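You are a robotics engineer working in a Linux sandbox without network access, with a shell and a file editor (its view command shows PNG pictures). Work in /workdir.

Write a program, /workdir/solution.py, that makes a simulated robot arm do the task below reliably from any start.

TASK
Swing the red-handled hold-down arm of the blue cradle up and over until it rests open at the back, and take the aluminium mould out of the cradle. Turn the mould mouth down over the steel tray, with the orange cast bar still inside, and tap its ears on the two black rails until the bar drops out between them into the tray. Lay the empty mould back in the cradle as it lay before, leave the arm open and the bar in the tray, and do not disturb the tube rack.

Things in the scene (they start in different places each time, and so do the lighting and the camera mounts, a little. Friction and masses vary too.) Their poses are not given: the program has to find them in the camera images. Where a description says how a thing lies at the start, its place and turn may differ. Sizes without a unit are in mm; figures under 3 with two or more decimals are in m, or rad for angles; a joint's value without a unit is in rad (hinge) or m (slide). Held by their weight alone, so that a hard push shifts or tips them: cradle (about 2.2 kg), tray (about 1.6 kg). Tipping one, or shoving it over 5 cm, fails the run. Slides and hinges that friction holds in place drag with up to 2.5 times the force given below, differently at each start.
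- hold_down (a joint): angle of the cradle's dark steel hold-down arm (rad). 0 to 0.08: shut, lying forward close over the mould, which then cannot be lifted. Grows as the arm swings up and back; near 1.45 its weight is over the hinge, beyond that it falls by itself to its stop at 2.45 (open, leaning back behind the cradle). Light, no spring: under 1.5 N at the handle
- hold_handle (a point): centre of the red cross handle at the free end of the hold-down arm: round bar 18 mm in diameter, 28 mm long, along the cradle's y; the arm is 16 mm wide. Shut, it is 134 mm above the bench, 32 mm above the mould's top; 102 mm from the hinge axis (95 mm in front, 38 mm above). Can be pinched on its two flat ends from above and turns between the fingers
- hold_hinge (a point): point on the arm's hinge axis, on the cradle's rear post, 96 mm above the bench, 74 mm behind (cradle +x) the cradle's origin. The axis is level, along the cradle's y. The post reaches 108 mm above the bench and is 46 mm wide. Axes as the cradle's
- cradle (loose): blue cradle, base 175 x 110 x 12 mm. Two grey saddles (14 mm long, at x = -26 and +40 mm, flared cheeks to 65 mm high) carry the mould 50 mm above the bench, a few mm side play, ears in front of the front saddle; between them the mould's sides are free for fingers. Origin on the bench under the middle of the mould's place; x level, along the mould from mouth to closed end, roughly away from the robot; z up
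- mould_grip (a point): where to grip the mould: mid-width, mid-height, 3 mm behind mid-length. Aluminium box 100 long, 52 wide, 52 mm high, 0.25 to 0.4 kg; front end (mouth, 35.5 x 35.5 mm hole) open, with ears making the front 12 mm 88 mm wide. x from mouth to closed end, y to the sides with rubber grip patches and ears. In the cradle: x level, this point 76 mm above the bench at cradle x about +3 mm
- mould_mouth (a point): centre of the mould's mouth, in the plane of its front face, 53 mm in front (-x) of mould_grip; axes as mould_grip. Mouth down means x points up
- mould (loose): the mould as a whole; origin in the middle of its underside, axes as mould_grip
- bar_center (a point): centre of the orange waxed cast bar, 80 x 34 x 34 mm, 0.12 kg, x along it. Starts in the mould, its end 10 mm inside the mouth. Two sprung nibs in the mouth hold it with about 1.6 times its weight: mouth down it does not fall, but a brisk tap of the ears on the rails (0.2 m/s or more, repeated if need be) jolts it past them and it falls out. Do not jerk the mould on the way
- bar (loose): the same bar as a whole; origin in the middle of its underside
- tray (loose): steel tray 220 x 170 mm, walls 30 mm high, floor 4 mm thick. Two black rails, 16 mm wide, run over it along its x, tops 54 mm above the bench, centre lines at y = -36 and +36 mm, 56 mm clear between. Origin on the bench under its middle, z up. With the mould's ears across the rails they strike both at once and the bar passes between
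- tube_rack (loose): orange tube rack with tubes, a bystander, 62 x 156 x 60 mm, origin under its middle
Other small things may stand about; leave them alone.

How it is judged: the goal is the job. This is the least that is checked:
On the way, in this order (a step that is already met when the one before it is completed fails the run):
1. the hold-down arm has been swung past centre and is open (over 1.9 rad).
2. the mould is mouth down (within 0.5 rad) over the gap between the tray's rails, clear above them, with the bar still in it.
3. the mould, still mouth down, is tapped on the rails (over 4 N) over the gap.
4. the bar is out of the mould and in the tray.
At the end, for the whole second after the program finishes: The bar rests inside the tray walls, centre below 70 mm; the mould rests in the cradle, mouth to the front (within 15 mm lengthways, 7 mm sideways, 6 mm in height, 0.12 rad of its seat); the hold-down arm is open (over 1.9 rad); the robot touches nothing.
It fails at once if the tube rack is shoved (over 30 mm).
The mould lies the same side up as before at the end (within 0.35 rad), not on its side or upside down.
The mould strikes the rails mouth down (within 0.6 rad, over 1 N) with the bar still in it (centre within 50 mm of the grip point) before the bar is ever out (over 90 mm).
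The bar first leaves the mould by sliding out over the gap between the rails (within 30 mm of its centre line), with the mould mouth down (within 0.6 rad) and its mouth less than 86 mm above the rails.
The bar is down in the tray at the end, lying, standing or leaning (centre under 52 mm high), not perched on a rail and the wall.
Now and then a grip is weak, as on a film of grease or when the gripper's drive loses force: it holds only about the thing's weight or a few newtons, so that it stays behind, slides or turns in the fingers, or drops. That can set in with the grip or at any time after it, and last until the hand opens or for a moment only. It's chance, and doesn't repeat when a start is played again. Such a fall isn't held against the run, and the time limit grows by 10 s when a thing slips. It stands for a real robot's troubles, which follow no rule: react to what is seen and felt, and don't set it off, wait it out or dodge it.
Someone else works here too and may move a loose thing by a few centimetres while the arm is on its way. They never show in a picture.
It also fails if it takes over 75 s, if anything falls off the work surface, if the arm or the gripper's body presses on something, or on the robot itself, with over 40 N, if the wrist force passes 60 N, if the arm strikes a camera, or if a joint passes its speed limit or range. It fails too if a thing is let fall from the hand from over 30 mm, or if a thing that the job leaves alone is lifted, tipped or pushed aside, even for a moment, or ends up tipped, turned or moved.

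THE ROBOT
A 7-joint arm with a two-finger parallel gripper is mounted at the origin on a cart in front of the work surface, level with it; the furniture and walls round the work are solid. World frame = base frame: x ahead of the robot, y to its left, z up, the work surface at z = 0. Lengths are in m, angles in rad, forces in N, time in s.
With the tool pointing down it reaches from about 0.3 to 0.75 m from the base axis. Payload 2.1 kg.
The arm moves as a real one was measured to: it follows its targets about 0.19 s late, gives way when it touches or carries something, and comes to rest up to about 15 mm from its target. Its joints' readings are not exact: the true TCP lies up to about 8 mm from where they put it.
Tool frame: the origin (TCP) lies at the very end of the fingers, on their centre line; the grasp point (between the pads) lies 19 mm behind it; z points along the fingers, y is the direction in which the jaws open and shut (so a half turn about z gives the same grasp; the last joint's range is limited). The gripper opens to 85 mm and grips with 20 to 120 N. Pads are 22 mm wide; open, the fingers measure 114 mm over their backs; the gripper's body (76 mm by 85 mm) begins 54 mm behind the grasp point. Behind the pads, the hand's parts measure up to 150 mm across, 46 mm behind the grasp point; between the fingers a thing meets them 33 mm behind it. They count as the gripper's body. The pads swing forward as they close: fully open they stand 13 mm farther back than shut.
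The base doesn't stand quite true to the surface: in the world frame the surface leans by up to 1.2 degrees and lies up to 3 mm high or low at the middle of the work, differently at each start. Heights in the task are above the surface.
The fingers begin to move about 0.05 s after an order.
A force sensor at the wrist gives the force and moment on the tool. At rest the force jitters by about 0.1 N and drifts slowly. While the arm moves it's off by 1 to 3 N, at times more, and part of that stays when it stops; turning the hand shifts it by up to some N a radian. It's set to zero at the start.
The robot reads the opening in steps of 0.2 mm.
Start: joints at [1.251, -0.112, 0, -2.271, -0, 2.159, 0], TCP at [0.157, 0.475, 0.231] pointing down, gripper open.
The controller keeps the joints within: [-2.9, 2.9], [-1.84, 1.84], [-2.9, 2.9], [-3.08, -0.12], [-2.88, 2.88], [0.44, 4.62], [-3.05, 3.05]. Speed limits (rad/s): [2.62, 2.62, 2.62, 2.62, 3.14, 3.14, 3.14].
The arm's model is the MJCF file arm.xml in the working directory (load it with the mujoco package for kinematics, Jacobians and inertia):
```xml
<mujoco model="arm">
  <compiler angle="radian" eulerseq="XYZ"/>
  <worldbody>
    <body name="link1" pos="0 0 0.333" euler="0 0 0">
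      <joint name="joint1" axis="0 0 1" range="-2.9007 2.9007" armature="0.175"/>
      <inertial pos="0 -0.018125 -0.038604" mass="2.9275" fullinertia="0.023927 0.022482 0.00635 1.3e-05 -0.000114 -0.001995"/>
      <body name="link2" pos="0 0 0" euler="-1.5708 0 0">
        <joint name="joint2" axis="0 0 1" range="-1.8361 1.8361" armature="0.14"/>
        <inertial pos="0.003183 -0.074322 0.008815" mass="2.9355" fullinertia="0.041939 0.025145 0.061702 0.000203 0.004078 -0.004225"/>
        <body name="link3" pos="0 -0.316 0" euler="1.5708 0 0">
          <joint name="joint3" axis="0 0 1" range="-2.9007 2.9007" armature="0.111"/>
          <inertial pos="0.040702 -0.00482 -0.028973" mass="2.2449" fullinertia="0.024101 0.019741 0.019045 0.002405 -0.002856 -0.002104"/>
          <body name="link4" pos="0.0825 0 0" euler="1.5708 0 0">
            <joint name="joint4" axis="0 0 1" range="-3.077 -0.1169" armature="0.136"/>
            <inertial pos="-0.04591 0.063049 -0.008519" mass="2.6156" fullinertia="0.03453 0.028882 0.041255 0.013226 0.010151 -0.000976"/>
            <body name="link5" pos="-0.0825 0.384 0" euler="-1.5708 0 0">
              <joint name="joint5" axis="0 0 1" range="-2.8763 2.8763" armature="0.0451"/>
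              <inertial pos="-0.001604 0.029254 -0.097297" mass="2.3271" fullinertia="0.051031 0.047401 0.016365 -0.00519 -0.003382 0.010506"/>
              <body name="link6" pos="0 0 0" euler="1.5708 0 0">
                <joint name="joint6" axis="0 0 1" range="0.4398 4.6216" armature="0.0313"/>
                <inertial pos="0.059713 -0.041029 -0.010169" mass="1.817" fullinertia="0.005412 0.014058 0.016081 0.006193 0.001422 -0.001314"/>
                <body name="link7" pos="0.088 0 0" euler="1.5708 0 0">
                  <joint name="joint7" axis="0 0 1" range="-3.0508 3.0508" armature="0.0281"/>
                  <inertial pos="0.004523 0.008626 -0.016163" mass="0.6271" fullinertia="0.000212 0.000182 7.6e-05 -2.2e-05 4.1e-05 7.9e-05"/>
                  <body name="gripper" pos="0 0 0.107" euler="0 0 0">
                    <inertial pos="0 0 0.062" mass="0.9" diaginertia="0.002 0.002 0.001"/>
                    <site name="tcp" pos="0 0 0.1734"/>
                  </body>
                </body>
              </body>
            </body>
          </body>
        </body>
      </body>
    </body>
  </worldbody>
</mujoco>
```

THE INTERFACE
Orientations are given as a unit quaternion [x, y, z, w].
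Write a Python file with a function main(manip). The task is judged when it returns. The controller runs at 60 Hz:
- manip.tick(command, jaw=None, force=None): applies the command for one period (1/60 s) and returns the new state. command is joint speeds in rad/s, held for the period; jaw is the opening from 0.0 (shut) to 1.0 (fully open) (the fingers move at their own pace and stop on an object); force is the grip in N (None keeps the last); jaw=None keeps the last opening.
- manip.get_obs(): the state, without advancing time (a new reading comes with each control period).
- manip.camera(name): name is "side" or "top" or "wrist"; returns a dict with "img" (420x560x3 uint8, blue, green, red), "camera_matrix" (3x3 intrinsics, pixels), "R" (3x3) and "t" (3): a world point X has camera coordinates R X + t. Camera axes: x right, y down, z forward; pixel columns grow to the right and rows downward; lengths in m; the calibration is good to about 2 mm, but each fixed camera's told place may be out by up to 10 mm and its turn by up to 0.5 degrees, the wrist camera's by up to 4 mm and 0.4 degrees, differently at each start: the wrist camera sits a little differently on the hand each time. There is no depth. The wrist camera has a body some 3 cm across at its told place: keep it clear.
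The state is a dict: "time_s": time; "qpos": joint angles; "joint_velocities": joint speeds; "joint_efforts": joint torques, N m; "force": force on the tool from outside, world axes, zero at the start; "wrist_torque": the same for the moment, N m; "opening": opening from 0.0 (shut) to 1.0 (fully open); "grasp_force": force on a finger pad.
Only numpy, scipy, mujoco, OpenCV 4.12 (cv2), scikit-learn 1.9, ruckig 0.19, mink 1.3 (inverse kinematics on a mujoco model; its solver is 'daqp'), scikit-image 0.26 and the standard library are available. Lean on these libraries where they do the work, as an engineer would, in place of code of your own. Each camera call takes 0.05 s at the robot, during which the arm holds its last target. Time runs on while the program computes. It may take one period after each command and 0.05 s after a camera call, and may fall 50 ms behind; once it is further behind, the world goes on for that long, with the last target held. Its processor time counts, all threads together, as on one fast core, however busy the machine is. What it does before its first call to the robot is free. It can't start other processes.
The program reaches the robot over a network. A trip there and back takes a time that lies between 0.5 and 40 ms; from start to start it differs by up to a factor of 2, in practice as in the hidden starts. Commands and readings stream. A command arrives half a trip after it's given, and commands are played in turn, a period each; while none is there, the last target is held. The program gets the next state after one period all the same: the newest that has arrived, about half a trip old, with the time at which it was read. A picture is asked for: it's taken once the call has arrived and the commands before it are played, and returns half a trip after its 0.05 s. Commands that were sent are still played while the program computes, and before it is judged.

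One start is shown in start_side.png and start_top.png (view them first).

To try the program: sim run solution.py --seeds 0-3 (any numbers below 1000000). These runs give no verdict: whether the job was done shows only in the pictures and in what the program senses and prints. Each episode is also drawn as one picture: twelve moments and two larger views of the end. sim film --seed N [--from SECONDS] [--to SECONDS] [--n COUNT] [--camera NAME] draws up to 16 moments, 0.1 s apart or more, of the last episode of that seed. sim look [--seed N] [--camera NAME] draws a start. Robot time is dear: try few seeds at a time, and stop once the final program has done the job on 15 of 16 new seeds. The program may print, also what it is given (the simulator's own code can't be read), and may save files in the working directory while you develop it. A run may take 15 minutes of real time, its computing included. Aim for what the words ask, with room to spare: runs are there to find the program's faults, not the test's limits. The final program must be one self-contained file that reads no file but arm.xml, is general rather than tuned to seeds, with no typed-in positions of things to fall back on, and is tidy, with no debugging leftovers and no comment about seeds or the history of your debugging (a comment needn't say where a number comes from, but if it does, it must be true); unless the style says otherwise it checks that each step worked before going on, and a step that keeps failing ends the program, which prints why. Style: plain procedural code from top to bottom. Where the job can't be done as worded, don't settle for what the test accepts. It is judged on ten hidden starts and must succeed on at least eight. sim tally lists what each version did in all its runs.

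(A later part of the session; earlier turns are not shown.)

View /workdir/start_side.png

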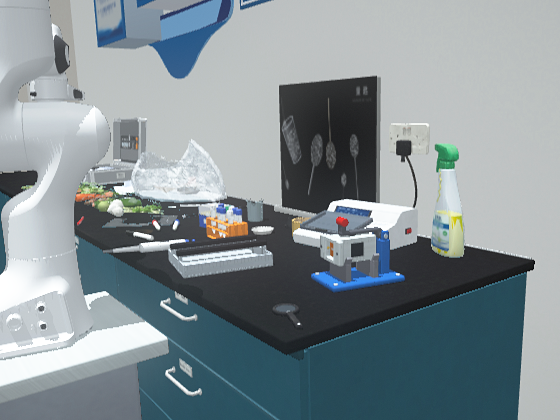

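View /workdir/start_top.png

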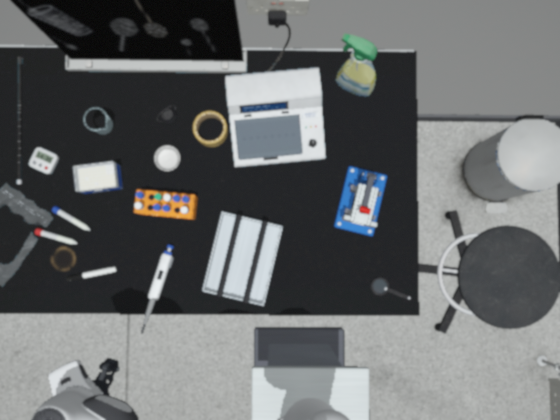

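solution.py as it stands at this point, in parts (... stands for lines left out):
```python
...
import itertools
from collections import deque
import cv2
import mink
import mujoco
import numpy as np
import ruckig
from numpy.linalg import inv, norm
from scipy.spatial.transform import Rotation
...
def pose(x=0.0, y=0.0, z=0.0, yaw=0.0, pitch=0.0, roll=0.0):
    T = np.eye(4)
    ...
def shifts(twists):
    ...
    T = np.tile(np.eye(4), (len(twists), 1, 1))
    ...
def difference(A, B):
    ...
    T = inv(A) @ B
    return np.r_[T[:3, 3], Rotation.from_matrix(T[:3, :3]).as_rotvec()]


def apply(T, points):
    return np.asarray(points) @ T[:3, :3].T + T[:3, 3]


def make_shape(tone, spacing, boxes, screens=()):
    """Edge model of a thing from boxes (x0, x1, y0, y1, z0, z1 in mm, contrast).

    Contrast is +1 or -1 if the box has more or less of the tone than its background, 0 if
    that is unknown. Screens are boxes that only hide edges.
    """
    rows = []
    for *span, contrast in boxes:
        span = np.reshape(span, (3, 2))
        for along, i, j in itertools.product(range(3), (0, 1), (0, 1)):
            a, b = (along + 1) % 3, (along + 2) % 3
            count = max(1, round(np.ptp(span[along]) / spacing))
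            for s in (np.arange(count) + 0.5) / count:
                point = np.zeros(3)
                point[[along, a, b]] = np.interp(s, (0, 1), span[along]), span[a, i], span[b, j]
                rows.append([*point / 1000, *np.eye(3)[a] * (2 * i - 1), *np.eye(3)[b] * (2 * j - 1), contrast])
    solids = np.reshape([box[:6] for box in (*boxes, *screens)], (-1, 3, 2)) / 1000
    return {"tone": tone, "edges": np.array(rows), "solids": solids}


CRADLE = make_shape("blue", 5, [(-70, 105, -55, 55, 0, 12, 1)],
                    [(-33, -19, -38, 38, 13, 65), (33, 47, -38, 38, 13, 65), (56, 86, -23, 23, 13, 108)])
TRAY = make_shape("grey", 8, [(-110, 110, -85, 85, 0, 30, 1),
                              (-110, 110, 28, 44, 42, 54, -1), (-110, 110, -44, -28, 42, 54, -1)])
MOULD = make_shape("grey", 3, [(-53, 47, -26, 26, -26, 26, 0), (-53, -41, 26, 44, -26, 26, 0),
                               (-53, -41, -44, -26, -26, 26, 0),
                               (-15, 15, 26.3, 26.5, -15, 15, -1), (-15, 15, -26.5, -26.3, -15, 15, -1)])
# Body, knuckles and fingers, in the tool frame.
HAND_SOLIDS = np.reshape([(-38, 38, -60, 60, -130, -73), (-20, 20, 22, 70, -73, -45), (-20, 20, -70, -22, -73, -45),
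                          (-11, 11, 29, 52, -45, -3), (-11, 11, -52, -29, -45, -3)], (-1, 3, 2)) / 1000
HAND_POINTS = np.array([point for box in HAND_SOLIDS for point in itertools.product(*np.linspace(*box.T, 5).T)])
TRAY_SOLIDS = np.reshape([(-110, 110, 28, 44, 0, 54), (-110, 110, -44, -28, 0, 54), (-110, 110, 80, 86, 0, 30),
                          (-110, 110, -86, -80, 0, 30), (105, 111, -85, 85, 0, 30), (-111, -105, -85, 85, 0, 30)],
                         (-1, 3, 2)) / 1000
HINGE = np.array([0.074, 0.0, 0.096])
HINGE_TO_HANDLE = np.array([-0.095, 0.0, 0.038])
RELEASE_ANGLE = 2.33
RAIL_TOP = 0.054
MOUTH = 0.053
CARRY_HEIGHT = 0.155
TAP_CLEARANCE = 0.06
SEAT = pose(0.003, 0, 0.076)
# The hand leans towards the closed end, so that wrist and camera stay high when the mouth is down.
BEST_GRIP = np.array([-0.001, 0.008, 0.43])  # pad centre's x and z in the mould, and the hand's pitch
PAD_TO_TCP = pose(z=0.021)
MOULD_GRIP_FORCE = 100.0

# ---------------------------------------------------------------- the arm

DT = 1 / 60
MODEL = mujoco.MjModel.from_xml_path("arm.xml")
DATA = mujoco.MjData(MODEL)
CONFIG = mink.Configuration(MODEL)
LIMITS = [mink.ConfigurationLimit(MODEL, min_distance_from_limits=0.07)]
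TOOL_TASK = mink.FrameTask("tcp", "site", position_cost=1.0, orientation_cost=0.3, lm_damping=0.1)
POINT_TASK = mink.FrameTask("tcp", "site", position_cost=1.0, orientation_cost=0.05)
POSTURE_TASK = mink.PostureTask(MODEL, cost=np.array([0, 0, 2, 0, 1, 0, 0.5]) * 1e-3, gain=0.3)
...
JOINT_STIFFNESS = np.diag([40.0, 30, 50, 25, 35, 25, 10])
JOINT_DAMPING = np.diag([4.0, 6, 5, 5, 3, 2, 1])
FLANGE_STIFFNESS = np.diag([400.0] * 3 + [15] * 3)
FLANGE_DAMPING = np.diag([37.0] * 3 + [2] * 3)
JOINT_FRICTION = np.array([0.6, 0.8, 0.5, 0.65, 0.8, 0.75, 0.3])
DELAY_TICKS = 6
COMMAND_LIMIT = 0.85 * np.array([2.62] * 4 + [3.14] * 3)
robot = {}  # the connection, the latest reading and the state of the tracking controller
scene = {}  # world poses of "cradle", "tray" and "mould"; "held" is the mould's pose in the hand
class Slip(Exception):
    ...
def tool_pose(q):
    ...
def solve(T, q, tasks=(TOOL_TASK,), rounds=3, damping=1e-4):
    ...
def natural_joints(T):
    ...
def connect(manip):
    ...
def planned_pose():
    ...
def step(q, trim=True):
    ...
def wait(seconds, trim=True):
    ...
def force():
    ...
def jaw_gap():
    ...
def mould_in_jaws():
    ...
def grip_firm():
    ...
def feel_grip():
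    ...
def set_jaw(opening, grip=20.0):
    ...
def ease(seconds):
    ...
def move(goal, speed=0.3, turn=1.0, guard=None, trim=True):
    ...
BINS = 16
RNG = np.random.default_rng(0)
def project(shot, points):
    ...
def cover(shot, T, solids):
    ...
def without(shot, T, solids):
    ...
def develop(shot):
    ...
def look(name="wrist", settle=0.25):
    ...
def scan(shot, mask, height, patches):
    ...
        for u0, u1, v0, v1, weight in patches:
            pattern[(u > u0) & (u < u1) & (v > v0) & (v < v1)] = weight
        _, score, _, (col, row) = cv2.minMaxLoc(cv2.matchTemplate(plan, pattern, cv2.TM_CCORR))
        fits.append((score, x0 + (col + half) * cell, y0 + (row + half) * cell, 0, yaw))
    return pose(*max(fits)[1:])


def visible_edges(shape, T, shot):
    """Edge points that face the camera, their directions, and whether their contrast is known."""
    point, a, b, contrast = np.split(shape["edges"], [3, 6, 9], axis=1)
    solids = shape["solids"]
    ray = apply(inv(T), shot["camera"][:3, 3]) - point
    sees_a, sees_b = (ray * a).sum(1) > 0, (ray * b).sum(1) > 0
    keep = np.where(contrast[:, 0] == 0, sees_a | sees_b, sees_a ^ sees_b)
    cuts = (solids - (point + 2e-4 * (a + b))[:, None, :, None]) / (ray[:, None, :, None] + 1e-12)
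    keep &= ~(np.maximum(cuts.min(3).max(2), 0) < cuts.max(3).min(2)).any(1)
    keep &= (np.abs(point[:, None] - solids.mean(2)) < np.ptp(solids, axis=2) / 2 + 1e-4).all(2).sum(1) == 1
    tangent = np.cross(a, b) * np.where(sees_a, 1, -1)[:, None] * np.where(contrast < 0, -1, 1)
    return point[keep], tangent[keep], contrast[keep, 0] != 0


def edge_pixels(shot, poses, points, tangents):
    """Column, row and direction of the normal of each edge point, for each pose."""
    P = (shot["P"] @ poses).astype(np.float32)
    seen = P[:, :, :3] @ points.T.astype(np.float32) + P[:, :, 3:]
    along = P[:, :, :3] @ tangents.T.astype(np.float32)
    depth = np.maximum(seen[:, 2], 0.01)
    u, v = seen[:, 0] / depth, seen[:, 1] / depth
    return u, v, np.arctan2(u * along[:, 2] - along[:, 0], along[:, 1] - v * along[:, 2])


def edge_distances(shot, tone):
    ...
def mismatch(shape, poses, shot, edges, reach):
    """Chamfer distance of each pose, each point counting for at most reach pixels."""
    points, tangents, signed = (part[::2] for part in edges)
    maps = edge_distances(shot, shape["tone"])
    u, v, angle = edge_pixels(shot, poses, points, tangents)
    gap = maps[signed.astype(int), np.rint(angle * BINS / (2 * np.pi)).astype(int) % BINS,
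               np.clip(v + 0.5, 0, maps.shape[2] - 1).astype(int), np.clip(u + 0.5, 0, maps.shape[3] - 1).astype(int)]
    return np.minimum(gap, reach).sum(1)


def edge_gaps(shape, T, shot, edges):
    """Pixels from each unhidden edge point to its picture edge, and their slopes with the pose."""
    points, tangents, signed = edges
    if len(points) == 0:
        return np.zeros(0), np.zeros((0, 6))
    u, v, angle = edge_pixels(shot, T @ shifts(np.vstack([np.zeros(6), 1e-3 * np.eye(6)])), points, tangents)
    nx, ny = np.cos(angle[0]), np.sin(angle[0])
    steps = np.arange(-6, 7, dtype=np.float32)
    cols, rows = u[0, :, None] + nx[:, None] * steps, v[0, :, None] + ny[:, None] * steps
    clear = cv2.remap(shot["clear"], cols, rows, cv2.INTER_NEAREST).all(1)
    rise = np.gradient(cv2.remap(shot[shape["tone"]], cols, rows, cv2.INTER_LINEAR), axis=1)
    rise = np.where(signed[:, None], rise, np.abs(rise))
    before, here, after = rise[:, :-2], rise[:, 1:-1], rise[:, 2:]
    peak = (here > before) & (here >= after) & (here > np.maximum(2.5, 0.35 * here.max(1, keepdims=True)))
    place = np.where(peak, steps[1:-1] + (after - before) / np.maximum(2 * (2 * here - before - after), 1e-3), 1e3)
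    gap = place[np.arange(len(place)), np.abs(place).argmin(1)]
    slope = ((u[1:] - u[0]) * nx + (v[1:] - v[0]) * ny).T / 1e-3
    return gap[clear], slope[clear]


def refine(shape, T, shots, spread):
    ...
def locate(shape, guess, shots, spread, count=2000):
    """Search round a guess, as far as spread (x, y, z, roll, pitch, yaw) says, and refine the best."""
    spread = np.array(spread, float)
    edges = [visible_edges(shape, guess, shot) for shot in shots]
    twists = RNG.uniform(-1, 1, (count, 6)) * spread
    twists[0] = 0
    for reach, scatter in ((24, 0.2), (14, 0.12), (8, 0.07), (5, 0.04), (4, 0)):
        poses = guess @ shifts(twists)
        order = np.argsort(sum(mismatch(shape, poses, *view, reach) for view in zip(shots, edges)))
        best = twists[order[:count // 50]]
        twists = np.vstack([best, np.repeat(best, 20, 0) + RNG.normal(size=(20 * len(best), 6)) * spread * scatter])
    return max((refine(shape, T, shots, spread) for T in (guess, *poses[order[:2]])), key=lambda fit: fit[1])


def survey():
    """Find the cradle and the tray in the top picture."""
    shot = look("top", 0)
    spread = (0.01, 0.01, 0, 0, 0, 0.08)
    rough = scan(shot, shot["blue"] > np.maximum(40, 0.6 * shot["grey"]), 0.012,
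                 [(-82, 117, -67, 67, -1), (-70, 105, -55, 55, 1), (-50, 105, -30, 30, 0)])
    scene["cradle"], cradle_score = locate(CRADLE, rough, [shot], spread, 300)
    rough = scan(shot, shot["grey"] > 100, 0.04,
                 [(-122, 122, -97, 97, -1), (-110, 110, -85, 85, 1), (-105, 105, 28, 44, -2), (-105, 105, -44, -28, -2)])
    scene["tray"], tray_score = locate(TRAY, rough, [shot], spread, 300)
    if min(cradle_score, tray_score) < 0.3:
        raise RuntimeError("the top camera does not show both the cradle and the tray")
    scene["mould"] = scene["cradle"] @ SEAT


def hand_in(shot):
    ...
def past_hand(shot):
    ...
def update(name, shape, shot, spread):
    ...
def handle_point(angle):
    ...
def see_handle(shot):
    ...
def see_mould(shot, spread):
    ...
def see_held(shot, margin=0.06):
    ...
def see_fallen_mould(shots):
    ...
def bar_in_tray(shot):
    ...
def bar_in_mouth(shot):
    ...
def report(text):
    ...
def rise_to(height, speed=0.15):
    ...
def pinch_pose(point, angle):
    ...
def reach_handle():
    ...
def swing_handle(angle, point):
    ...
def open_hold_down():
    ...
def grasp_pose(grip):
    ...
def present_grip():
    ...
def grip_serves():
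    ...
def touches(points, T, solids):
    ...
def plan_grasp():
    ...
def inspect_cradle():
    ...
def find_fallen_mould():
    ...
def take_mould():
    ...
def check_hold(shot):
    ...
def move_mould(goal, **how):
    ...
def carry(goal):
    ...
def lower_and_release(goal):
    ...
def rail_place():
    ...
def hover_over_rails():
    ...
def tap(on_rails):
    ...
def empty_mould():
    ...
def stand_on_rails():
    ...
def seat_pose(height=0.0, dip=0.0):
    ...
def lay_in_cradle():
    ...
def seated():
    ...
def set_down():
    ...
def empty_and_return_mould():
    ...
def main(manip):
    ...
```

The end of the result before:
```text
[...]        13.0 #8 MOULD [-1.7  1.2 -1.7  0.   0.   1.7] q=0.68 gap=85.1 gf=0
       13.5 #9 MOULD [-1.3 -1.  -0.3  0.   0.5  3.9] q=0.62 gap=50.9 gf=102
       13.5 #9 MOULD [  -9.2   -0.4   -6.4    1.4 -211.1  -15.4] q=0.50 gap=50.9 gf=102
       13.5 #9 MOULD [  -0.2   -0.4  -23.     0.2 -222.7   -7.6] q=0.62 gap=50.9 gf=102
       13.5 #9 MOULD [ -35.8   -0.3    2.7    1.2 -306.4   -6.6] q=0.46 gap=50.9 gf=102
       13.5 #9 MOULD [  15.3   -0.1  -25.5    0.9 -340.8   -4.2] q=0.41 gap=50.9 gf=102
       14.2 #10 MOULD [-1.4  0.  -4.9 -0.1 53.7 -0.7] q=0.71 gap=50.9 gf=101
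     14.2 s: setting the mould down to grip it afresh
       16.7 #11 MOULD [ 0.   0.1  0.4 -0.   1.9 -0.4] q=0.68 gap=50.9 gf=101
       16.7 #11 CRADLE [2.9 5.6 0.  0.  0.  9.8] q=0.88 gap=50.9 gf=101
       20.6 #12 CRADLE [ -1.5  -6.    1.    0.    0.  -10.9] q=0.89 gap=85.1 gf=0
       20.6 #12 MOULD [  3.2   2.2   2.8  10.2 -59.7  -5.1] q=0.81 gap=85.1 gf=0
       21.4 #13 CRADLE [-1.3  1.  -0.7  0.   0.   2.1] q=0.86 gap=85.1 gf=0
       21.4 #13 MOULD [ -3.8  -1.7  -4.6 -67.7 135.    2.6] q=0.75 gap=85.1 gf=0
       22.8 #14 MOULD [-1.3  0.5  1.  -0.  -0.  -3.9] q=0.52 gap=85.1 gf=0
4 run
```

```bash
cd /workdir; cat > t6.py <<'E'
import pickle
from solution import *
ims=[]
for f,ks in(('6517047',(6,7,8,9,17)),('6991116',(9,15,11)),('2895393',(10,))):
    d=pickle.load(open(f'data/r{f}.pkl','rb'))
    for k in ks:
        sh=develop(d['shots'][k][1]);im=cv2.resize(sh['img'],None,fx=2.5,fy=2.5,interpolation=cv2.INTER_CUBIC)
        fs=[x for x in d['fits'] if x[0]==k and x[1]=='MOULD']
        for x,c in zip(fs[::2],((0,255,0),(0,0,255))):
            for u,v in project(sh,apply(x[3],visible_edges(MOULD,x[3],sh)[0])):cv2.circle(im,(int((u+.5)*2.5),int((v+.5)*2.5)),1,c,-1)
        ims.append(im[400:1000,260:900])
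cv2.imwrite('pics/z.png',np.vstack([np.hstack(ims[i:i+3]) for i in(0,3,6)]))
E
python3 t6.py; sim film --seed 4 --from 22.7 --to 23.1 --n 4 --camera wrist
```

View /workdir/pics/z.png

```text
picture: /workdir/pics/part_0_4.png
```

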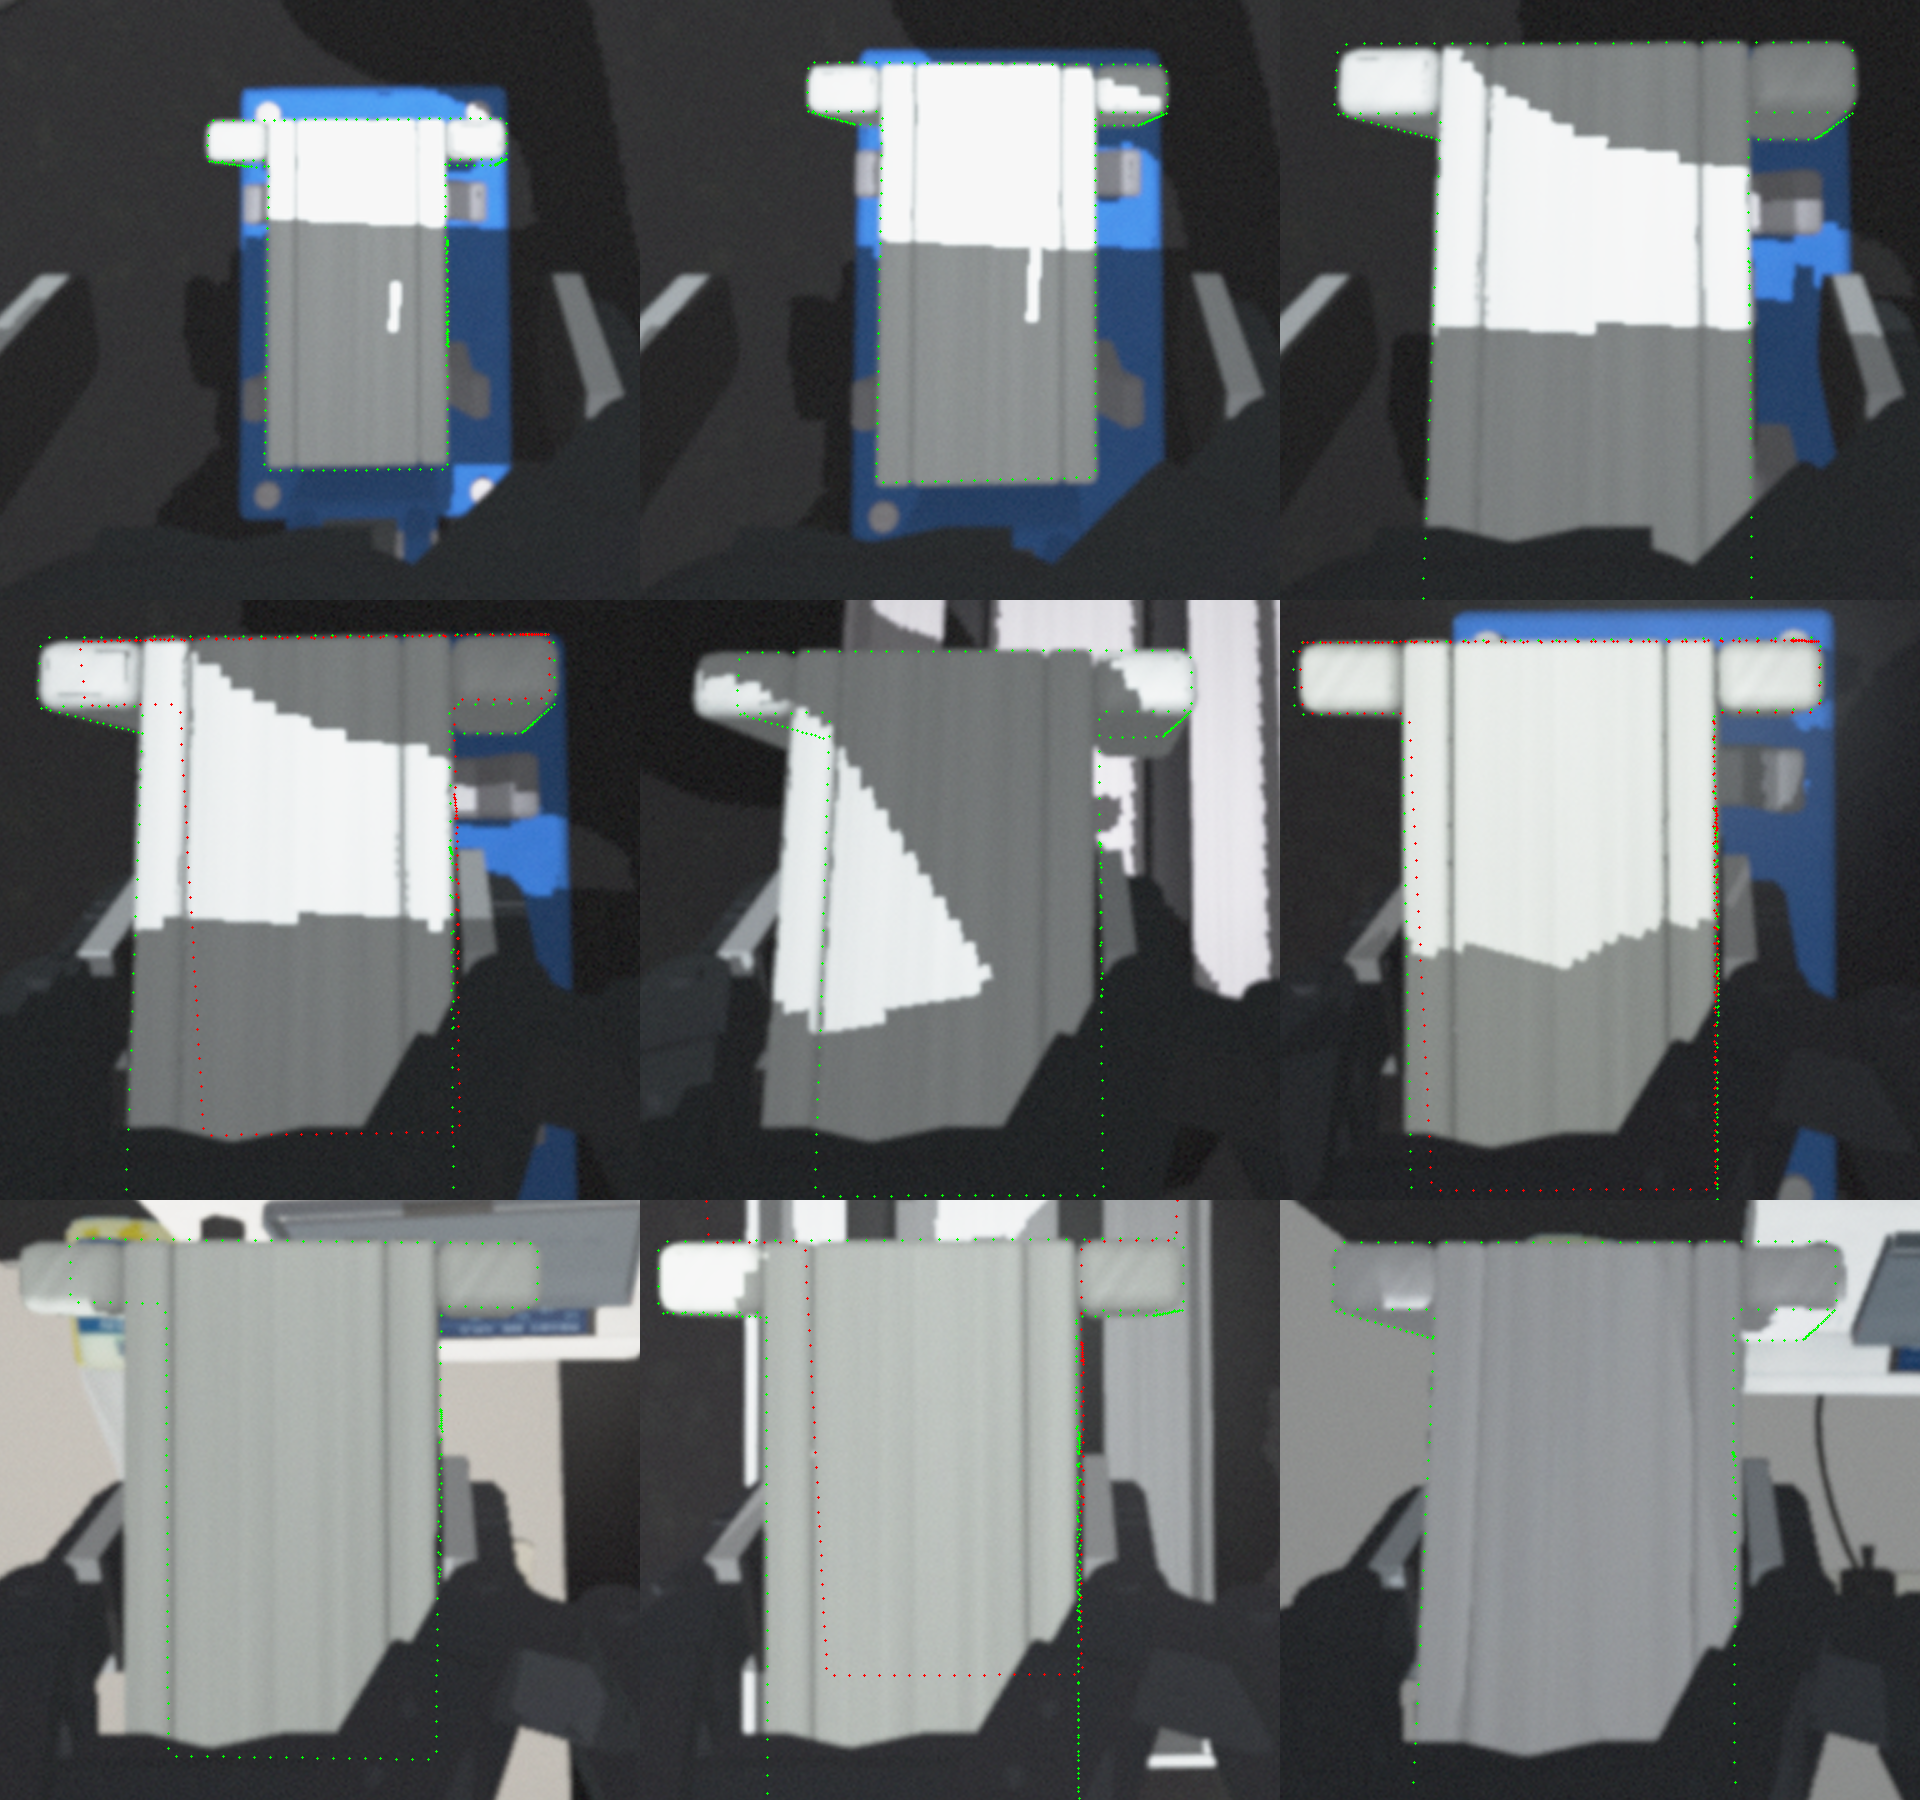

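```bash
cd /workdir; cat > ed.py <<'E'
s=open('solution.py').read()
def rep(a,b):
    global s
    assert s.count(a)==1,(s.count(a),a)
    s=s.replace(a,b)
def fn(name,text):
    global s
    a=s.index(f'def {name}(');b=s.find('\n\n\n',a)
    s=s[:a]+text.strip('\n')+(s[b:] if b>0 else '\n')
def save():open('solution.py','w').write(s)
E
python3 - <<'E'
from ed import *
rep('def make_shape(tone, spacing, boxes, screens=()):','def make_shape(tone, spacing, rounding, boxes, screens=()):')
rep('''that is unknown. Screens are boxes that only hide edges.''','''that is unknown. Screens are boxes that only hide edges. Rounding is the radius of the edges.''')
rep('''"edges": np.array(rows), "solids": solids}''','''"edges": np.array(rows), "solids": solids[np.ptp(solids, axis=2).min(1) > 0.001]}''')
rep('''        span = np.reshape(span, (3, 2))
''','''        span = np.reshape(span, (3, 2))
        radius = min(rounding, np.ptp(span, axis=1).min() / 2) / 1000
''')
rep('''                rows.append([*point / 1000, *np.eye(3)[a] * (2 * i - 1), *np.eye(3)[b] * (2 * j - 1), contrast])''','''                faces = np.eye(3)[a] * (2 * i - 1), np.eye(3)[b] * (2 * j - 1)
                rows.append([*point / 1000, *faces[0], *faces[1], radius, contrast])''')
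rep('''    return {"tone": tone, "edges": np.array(rows),''','''    rows = np.array(rows)
    owners = (np.abs(rows[:, None, :3] - solids.mean(2)) < np.ptp(solids, axis=2) / 2 + 1e-4).all(2).sum(1)
    return {"tone": tone, "edges": rows[owners == 1],''')
rep('"blue", 5, ','"blue", 3, 2, ');rep('"grey", 8, ','"grey", 4, 1, ')
rep('''                              (-110, 110, 28, 44, 42''','''                                 (-110, 110, 28, 44, 42''')
import ed
a=ed.s.index('MOULD = ');b=ed.s.index('# Body, knuckles')
ed.s=ed.s[:a]+'''# Body, ears, grip patches, and the dark seams along the top and the underside.
MOULD = make_shape("grey", 2, 2, [(-53, 47, -26, 26, -26, 26, 0),
                                  (-53, -41, 26, 44, -26, 26, 0), (-53, -41, -44, -26, -26, 26, 0),
                                  (-15, 15, 26.3, 26.5, -15, 15, -1), (-15, 15, -26.5, -26.3, -15, 15, -1),
                                  *[(-50, 44, y - 0.7, y + 0.7, z - 0.05, z + 0.05, -1)
                                    for y in (-17.75, 17.75) for z in (-26.3, 26.3)]])
'''+ed.s[b:]
fn('visible_edges','''
def visible_edges(shape, T, shot):
    """Edge points in view, evenly spread in the picture, their directions, and whether their contrast is known."""
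    edges, eye = shape["edges"], apply(inv(T), shot["camera"][:3, 3])
    faces = (edges[:, 3:9].reshape(-1, 2, 3) * (eye - edges[:, None, :3])).sum(2) > 0
    keep = np.where(edges[:, 10] == 0, faces.any(1), faces.sum(1) == 1)
    (point, a, b, radius, contrast), faces = np.split(edges[keep], [3, 6, 9, 10], axis=1), faces[keep]
    ray = eye - point
    cuts = (shape["solids"] - (point + 2e-4 * (a + b))[:, None, :, None]) / (ray[:, None, :, None] + 1e-12)
    enter, leave = np.minimum(cuts[..., 0], cuts[..., 1]).max(2), np.maximum(cuts[..., 0], cuts[..., 1]).min(2)
    shown = np.flatnonzero(~(np.maximum(enter, 0) < leave).any(1))
    tangent = np.cross(a, b) * np.where(faces[:, :1], 1, -1)
    outward = np.where(faces.all(1, keepdims=True), a + b, np.cross(tangent, ray))
    point = point + radius * (outward / norm(outward, axis=1, keepdims=True) - a - b)
    tangent = tangent * np.where(contrast < 0, -1, 1)
    shown = shown[np.argsort(norm(ray[shown], axis=1))]
    cell = project(shot, apply(T, point[shown])) // 6 @ [10, 10000] + (tangent * contrast)[shown] @ [1, 2, 3]
    shown = shown[np.unique(cell, return_index=True)[1]]
    return point[shown], tangent[shown], contrast[shown, 0] != 0
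''')
rep('points, tangents, signed = (part[::2] for part in edges)','points, tangents, signed = edges')
rep('''    edges = [visible_edges(shape, guess, shot) for shot in shots]
''','''    edges = []
    for shot in shots:
        parts = visible_edges(shape, guess, shot)
        sample = RNG.permutation(len(parts[0]))[:count // 15]
        edges.append([part[sample] for part in parts])
''')
ed.s=ed.s.replace('spread, 300)','spread, 600)')
rep('[-0.001, 0.008, 0.43]','[-0.001, 0.013, 0.42]')
save()
E
cat > t7.py <<'E'
import pickle,time
from solution import *
np.set_printoptions(precision=1,suppress=True,linewidth=190)
for f in('2895393','6991116','6517047'):
    d=pickle.load(open(f'data/r{f}.pkl','rb'));robot['mount']=d['mount'];H=None;print(f)
    for k,(n,c,o,sc) in enumerate(d['shots']):
        if k<5 or k>36:continue
        sh=develop(c);scene.update(sc);v=[past_hand(sh)];hand=hand_in(sh)
        if o['opening']>.9:
            H=None;C,qc=locate(CRADLE,sc['cradle'],v,(.02,.02,.006,0,0,.1))
            if hand[2,3]>.1:C0=C
            A,qa=locate(MOULD,C0@SEAT,v,(.02,.008,.006,0,0,.1));B,qb=locate(MOULD,C0@SEAT,v,(.02,.008,.008,.15,.15,.1))
            print(k,'free',f'{qc:.2f} z{C[2,3]*1000:.1f}',difference(C0@SEAT,A)*1000,f'{qa:.2f}',difference(C0@SEAT,B)*1000,f'{qb:.2f}')
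        elif sc['held'] is not None:
            if H is None:
                T,q=locate(MOULD,A,v,(.006,.008,.004,0,0,.05));H=inv(hand)@T;print(k,'GRIP',difference(A,T)*1000,f'{q:.2f}');continue
            t=time.time();q0=refine(MOULD,hand@H,v,np.full(6,1e-4))[1]
            fs=[locate(MOULD,hand@H@pose(pitch=p),v,(.03,0,.02,0,.25,0)) for p in(0,-.4,.4,-.8,.8)]
            far=[q for T,q in fs if norm(difference(hand@H,T)*[1,1,1,0,.05,0])>.006]
            T,q=max(fs,key=lambda x:x[1]);print(k,'held',f'{q0:.2f}',difference(hand@H,T)[[0,2,4]]*1000,f'{q:.2f} far {max(far):.2f} {time.time()-t:.2f}s')
E
OMP_NUM_THREADS=1 python3 t7.py
```

```text
2895393
5 free 0.89 z3.4 [1.5 1.8 0.8 0.  0.  5.2] 0.75 [  0.4   0.8  -1.1 -44.1  48.1   6.4] 0.79
6 free 0.80 z2.3 [1.5 1.4 0.6 0.  0.  4.8] 0.81 [  1.8   0.8   0.7 -24.9 -19.8   6.8] 0.87
7 GRIP [ 0.3  2.  -0.4  0.   0.  -1.3] 0.75
8 held 0.74 [  0.4   0.5 -20.3] 0.76 far 0.53 0.12s
9 held 0.78 [  0.3  -0.1 -19.8] 0.78 far 0.45 0.12s
10 held 0.54 [ -0.3  -1.7 -22. ] 0.56 far 0.41 0.12s
11 held 0.53 [-1.1 -2.8  9.2] 0.58 far 0.44 0.12s
12 held 0.52 [ -0.2  -2.1 -17.4] 0.59 far 0.42 0.13s
13 held 0.59 [  0.6  -0.  -19.7] 0.60 far 0.38 0.12s
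14 held 0.72 [  0.8   0.9 -28.3] 0.74 far 0.64 0.12s
15 held 0.75 [  0.8   1.  -28.9] 0.77 far 0.62 0.12s
16 free 0.91 z2.4 [3.  1.2 0.9 0.  0.  4.8] 0.80 [  3.2   0.6   0.6 -26.2 -10.2   6.2] 0.83
6991116
6 free 0.90 z1.7 [0.  2.8 1.3 0.  0.  4.3] 0.79 [  0.1   2.    1.2 -38.7  -1.8   5.4] 0.80
7 free 0.81 z1.0 [0.2 2.9 1.7 0.  0.  2.6] 0.84 [ -0.3   2.1   0.6 -33.7  22.1   3.9] 0.85
8 free 0.69 z1.8 [0.9 5.4 1.5 0.  0.  5.8] 0.76 [  1.    4.4   0.8 -36.3 -16.    9.4] 0.86
9 GRIP [ 1.1 -3.2  0.5  0.   0.   7.3] 0.68
10 held 0.70 [-0.4 -0.4 12.4] 0.72 far 0.41 0.12s
11 held 0.64 [-0.5 -0.6 17.1] 0.66 far 0.57 0.13s
12 held 0.68 [-0.2 -0.5 13.1] 0.69 far 0.35 0.12s
13 held 0.67 [-0.2 -0.5 17.1] 0.67 far 0.34 0.13s
14 held 0.69 [-0.6 -0.6 16.1] 0.70 far 0.35 0.12s
15 held 0.66 [-0.2 -0.5 12.8] 0.68 far 0.31 0.12s
16 held 0.68 [-0.1 -0.2  8.1] 0.70 far 0.40 0.13s
17 held 0.65 [-0.4 -0.5 14.1] 0.67 far 0.46 0.12s
18 held 0.64 [  0.6   0.7 -22. ] 0.65 far 0.28 0.13s
6517047
6 free 0.86 z-2.2 [-3.8  2.8  1.5  0.   0.   0.1] 0.76 [ -1.9   2.7   4.2 -11.1 -89.2   5.3] 0.77
7 free 0.83 z-3.3 [-3.6  2.4  0.8  0.   0.  -5.3] 0.83 [ -3.    1.6   1.  -35.5 -29.9  -1.1] 0.88
8 free 0.31 z-10.9 [-3.7  4.8  0.1  0.   0.   5.5] 0.73 [ -3.2   4.    0.3 -27.4 -30.9   5.6] 0.80
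9 GRIP [ 2.5 -2.1  1.   0.   0.  -1.8] 0.72
10 held 0.69 [  0.6   0.7 -29.8] 0.73 far 0.35 0.13s
11 held 0.63 [  0.5   0.8 -28.2] 0.67 far 0.42 0.13s
12 free 0.87 z-3.1 [ 1.8  2.5  1.7  0.   0.  28.5] 0.74 [  3.6   1.1   3.4 -64.4 -83.4  31.8] 0.78
13 free 0.83 z-3.4 [ 1.9  2.1  1.4  0.   0.  25.5] 0.80 [  2.5   1.2   1.4 -38.7 -27.2  30.4] 0.85
14 free 0.26 z-5.0 [ 2.1  3.9  1.2  0.   0.  31.8] 0.63 [  2.3   2.8   0.8 -35.5 -27.7  32. ] 0.69
15 GRIP [ 0.6 -1.1  0.6  0.   0.  -3.6] 0.64
16 held 0.63 [  0.4   0.7 -22.5] 0.65 far 0.36 0.13s
17 held 0.62 [  0.4   0.3 -14.8] 0.64 far 0.34 0.13s
18 held 0.62 [  0.4   0.3 -14.8] 0.63 far 0.38 0.12s
19 held 0.58 [  0.5   0.6 -17. ] 0.59 far 0.33 0.12s
20 free 0.86 z-2.7 [ 2.8  2.5  0.8  0.   0.  20. ] 0.79 [  4.7   1.4   3.  -50.7 -83.8  22.9] 0.83
21 free 0.79 z-3.7 [ 3.   2.5  1.   0.   0.  20.3] 0.81 [  3.4   2.1   1.2 -20.1 -29.   24.4] 0.87
22 free 0.62 z-6.1 [ 2.6  4.6  0.3  0.   0.  22. ] 0.72 [  2.9   3.9   0.6 -27.4 -24.3  23.1] 0.81
23 GRIP [  0.4  -2.    0.1   0.    0.  -11.5] 0.73
24 held 0.72 [  0.6   0.9 -30.3] 0.76 far 0.44 0.12s
25 held 0.70 [  0.7   0.7 -22.8] 0.72 far 0.41 0.13s
26 held 0.70 [  0.7   0.8 -24.3] 0.72 far 0.40 0.12s
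27 held 0.73 [  0.6   0.7 -27.8] 0.75 far 0.46 0.12s
28 free 0.82 z-2.6 [  1.1   2.3   0.7   0.    0.  -59. ] 0.80 [ -1.5   2.2  -1.5  -4.8  98.1 -59.2] 0.73
29 free 0.82 z-3.5 [  1.2   2.4   0.4   0.    0.  -54.7] 0.83 [  1.6   1.9   0.7 -21.5 -23.  -54.5] 0.89
30 free 0.81 z-3.2 [  1.2   1.9   0.6   0.    0.  -63.8] 0.80 [  1.5   1.5   1.3 -24.4 -12.9 -61.7] 0.81
31 free 0.48 z-10.1 [  0.8   3.3  -0.4   0.    0.  -55.7] 0.75 [  1.2   2.6  -0.1 -28.2 -25.3 -57.1] 0.82
32 GRIP [ 0.6 -1.4  0.1  0.   0.  19.3] 0.74
33 held 0.73 [  0.3   0.5 -20.7] 0.76 far 0.45 0.13s
34 held 0.72 [  0.4   0.9 -24.3] 0.74 far 0.46 0.12s
35 free 0.84 z-2.5 [  2.3   1.9   1.1   0.    0.  -30.2] 0.77 [  4.1   0.9   3.  -48.7 -81.7 -26.6] 0.80
36 free 0.84 z-3.8 [  2.5   2.    1.1   0.    0.  -28.1] 0.80 [  2.8   1.4   1.3 -25.5 -21.9 -26.9] 0.84
```

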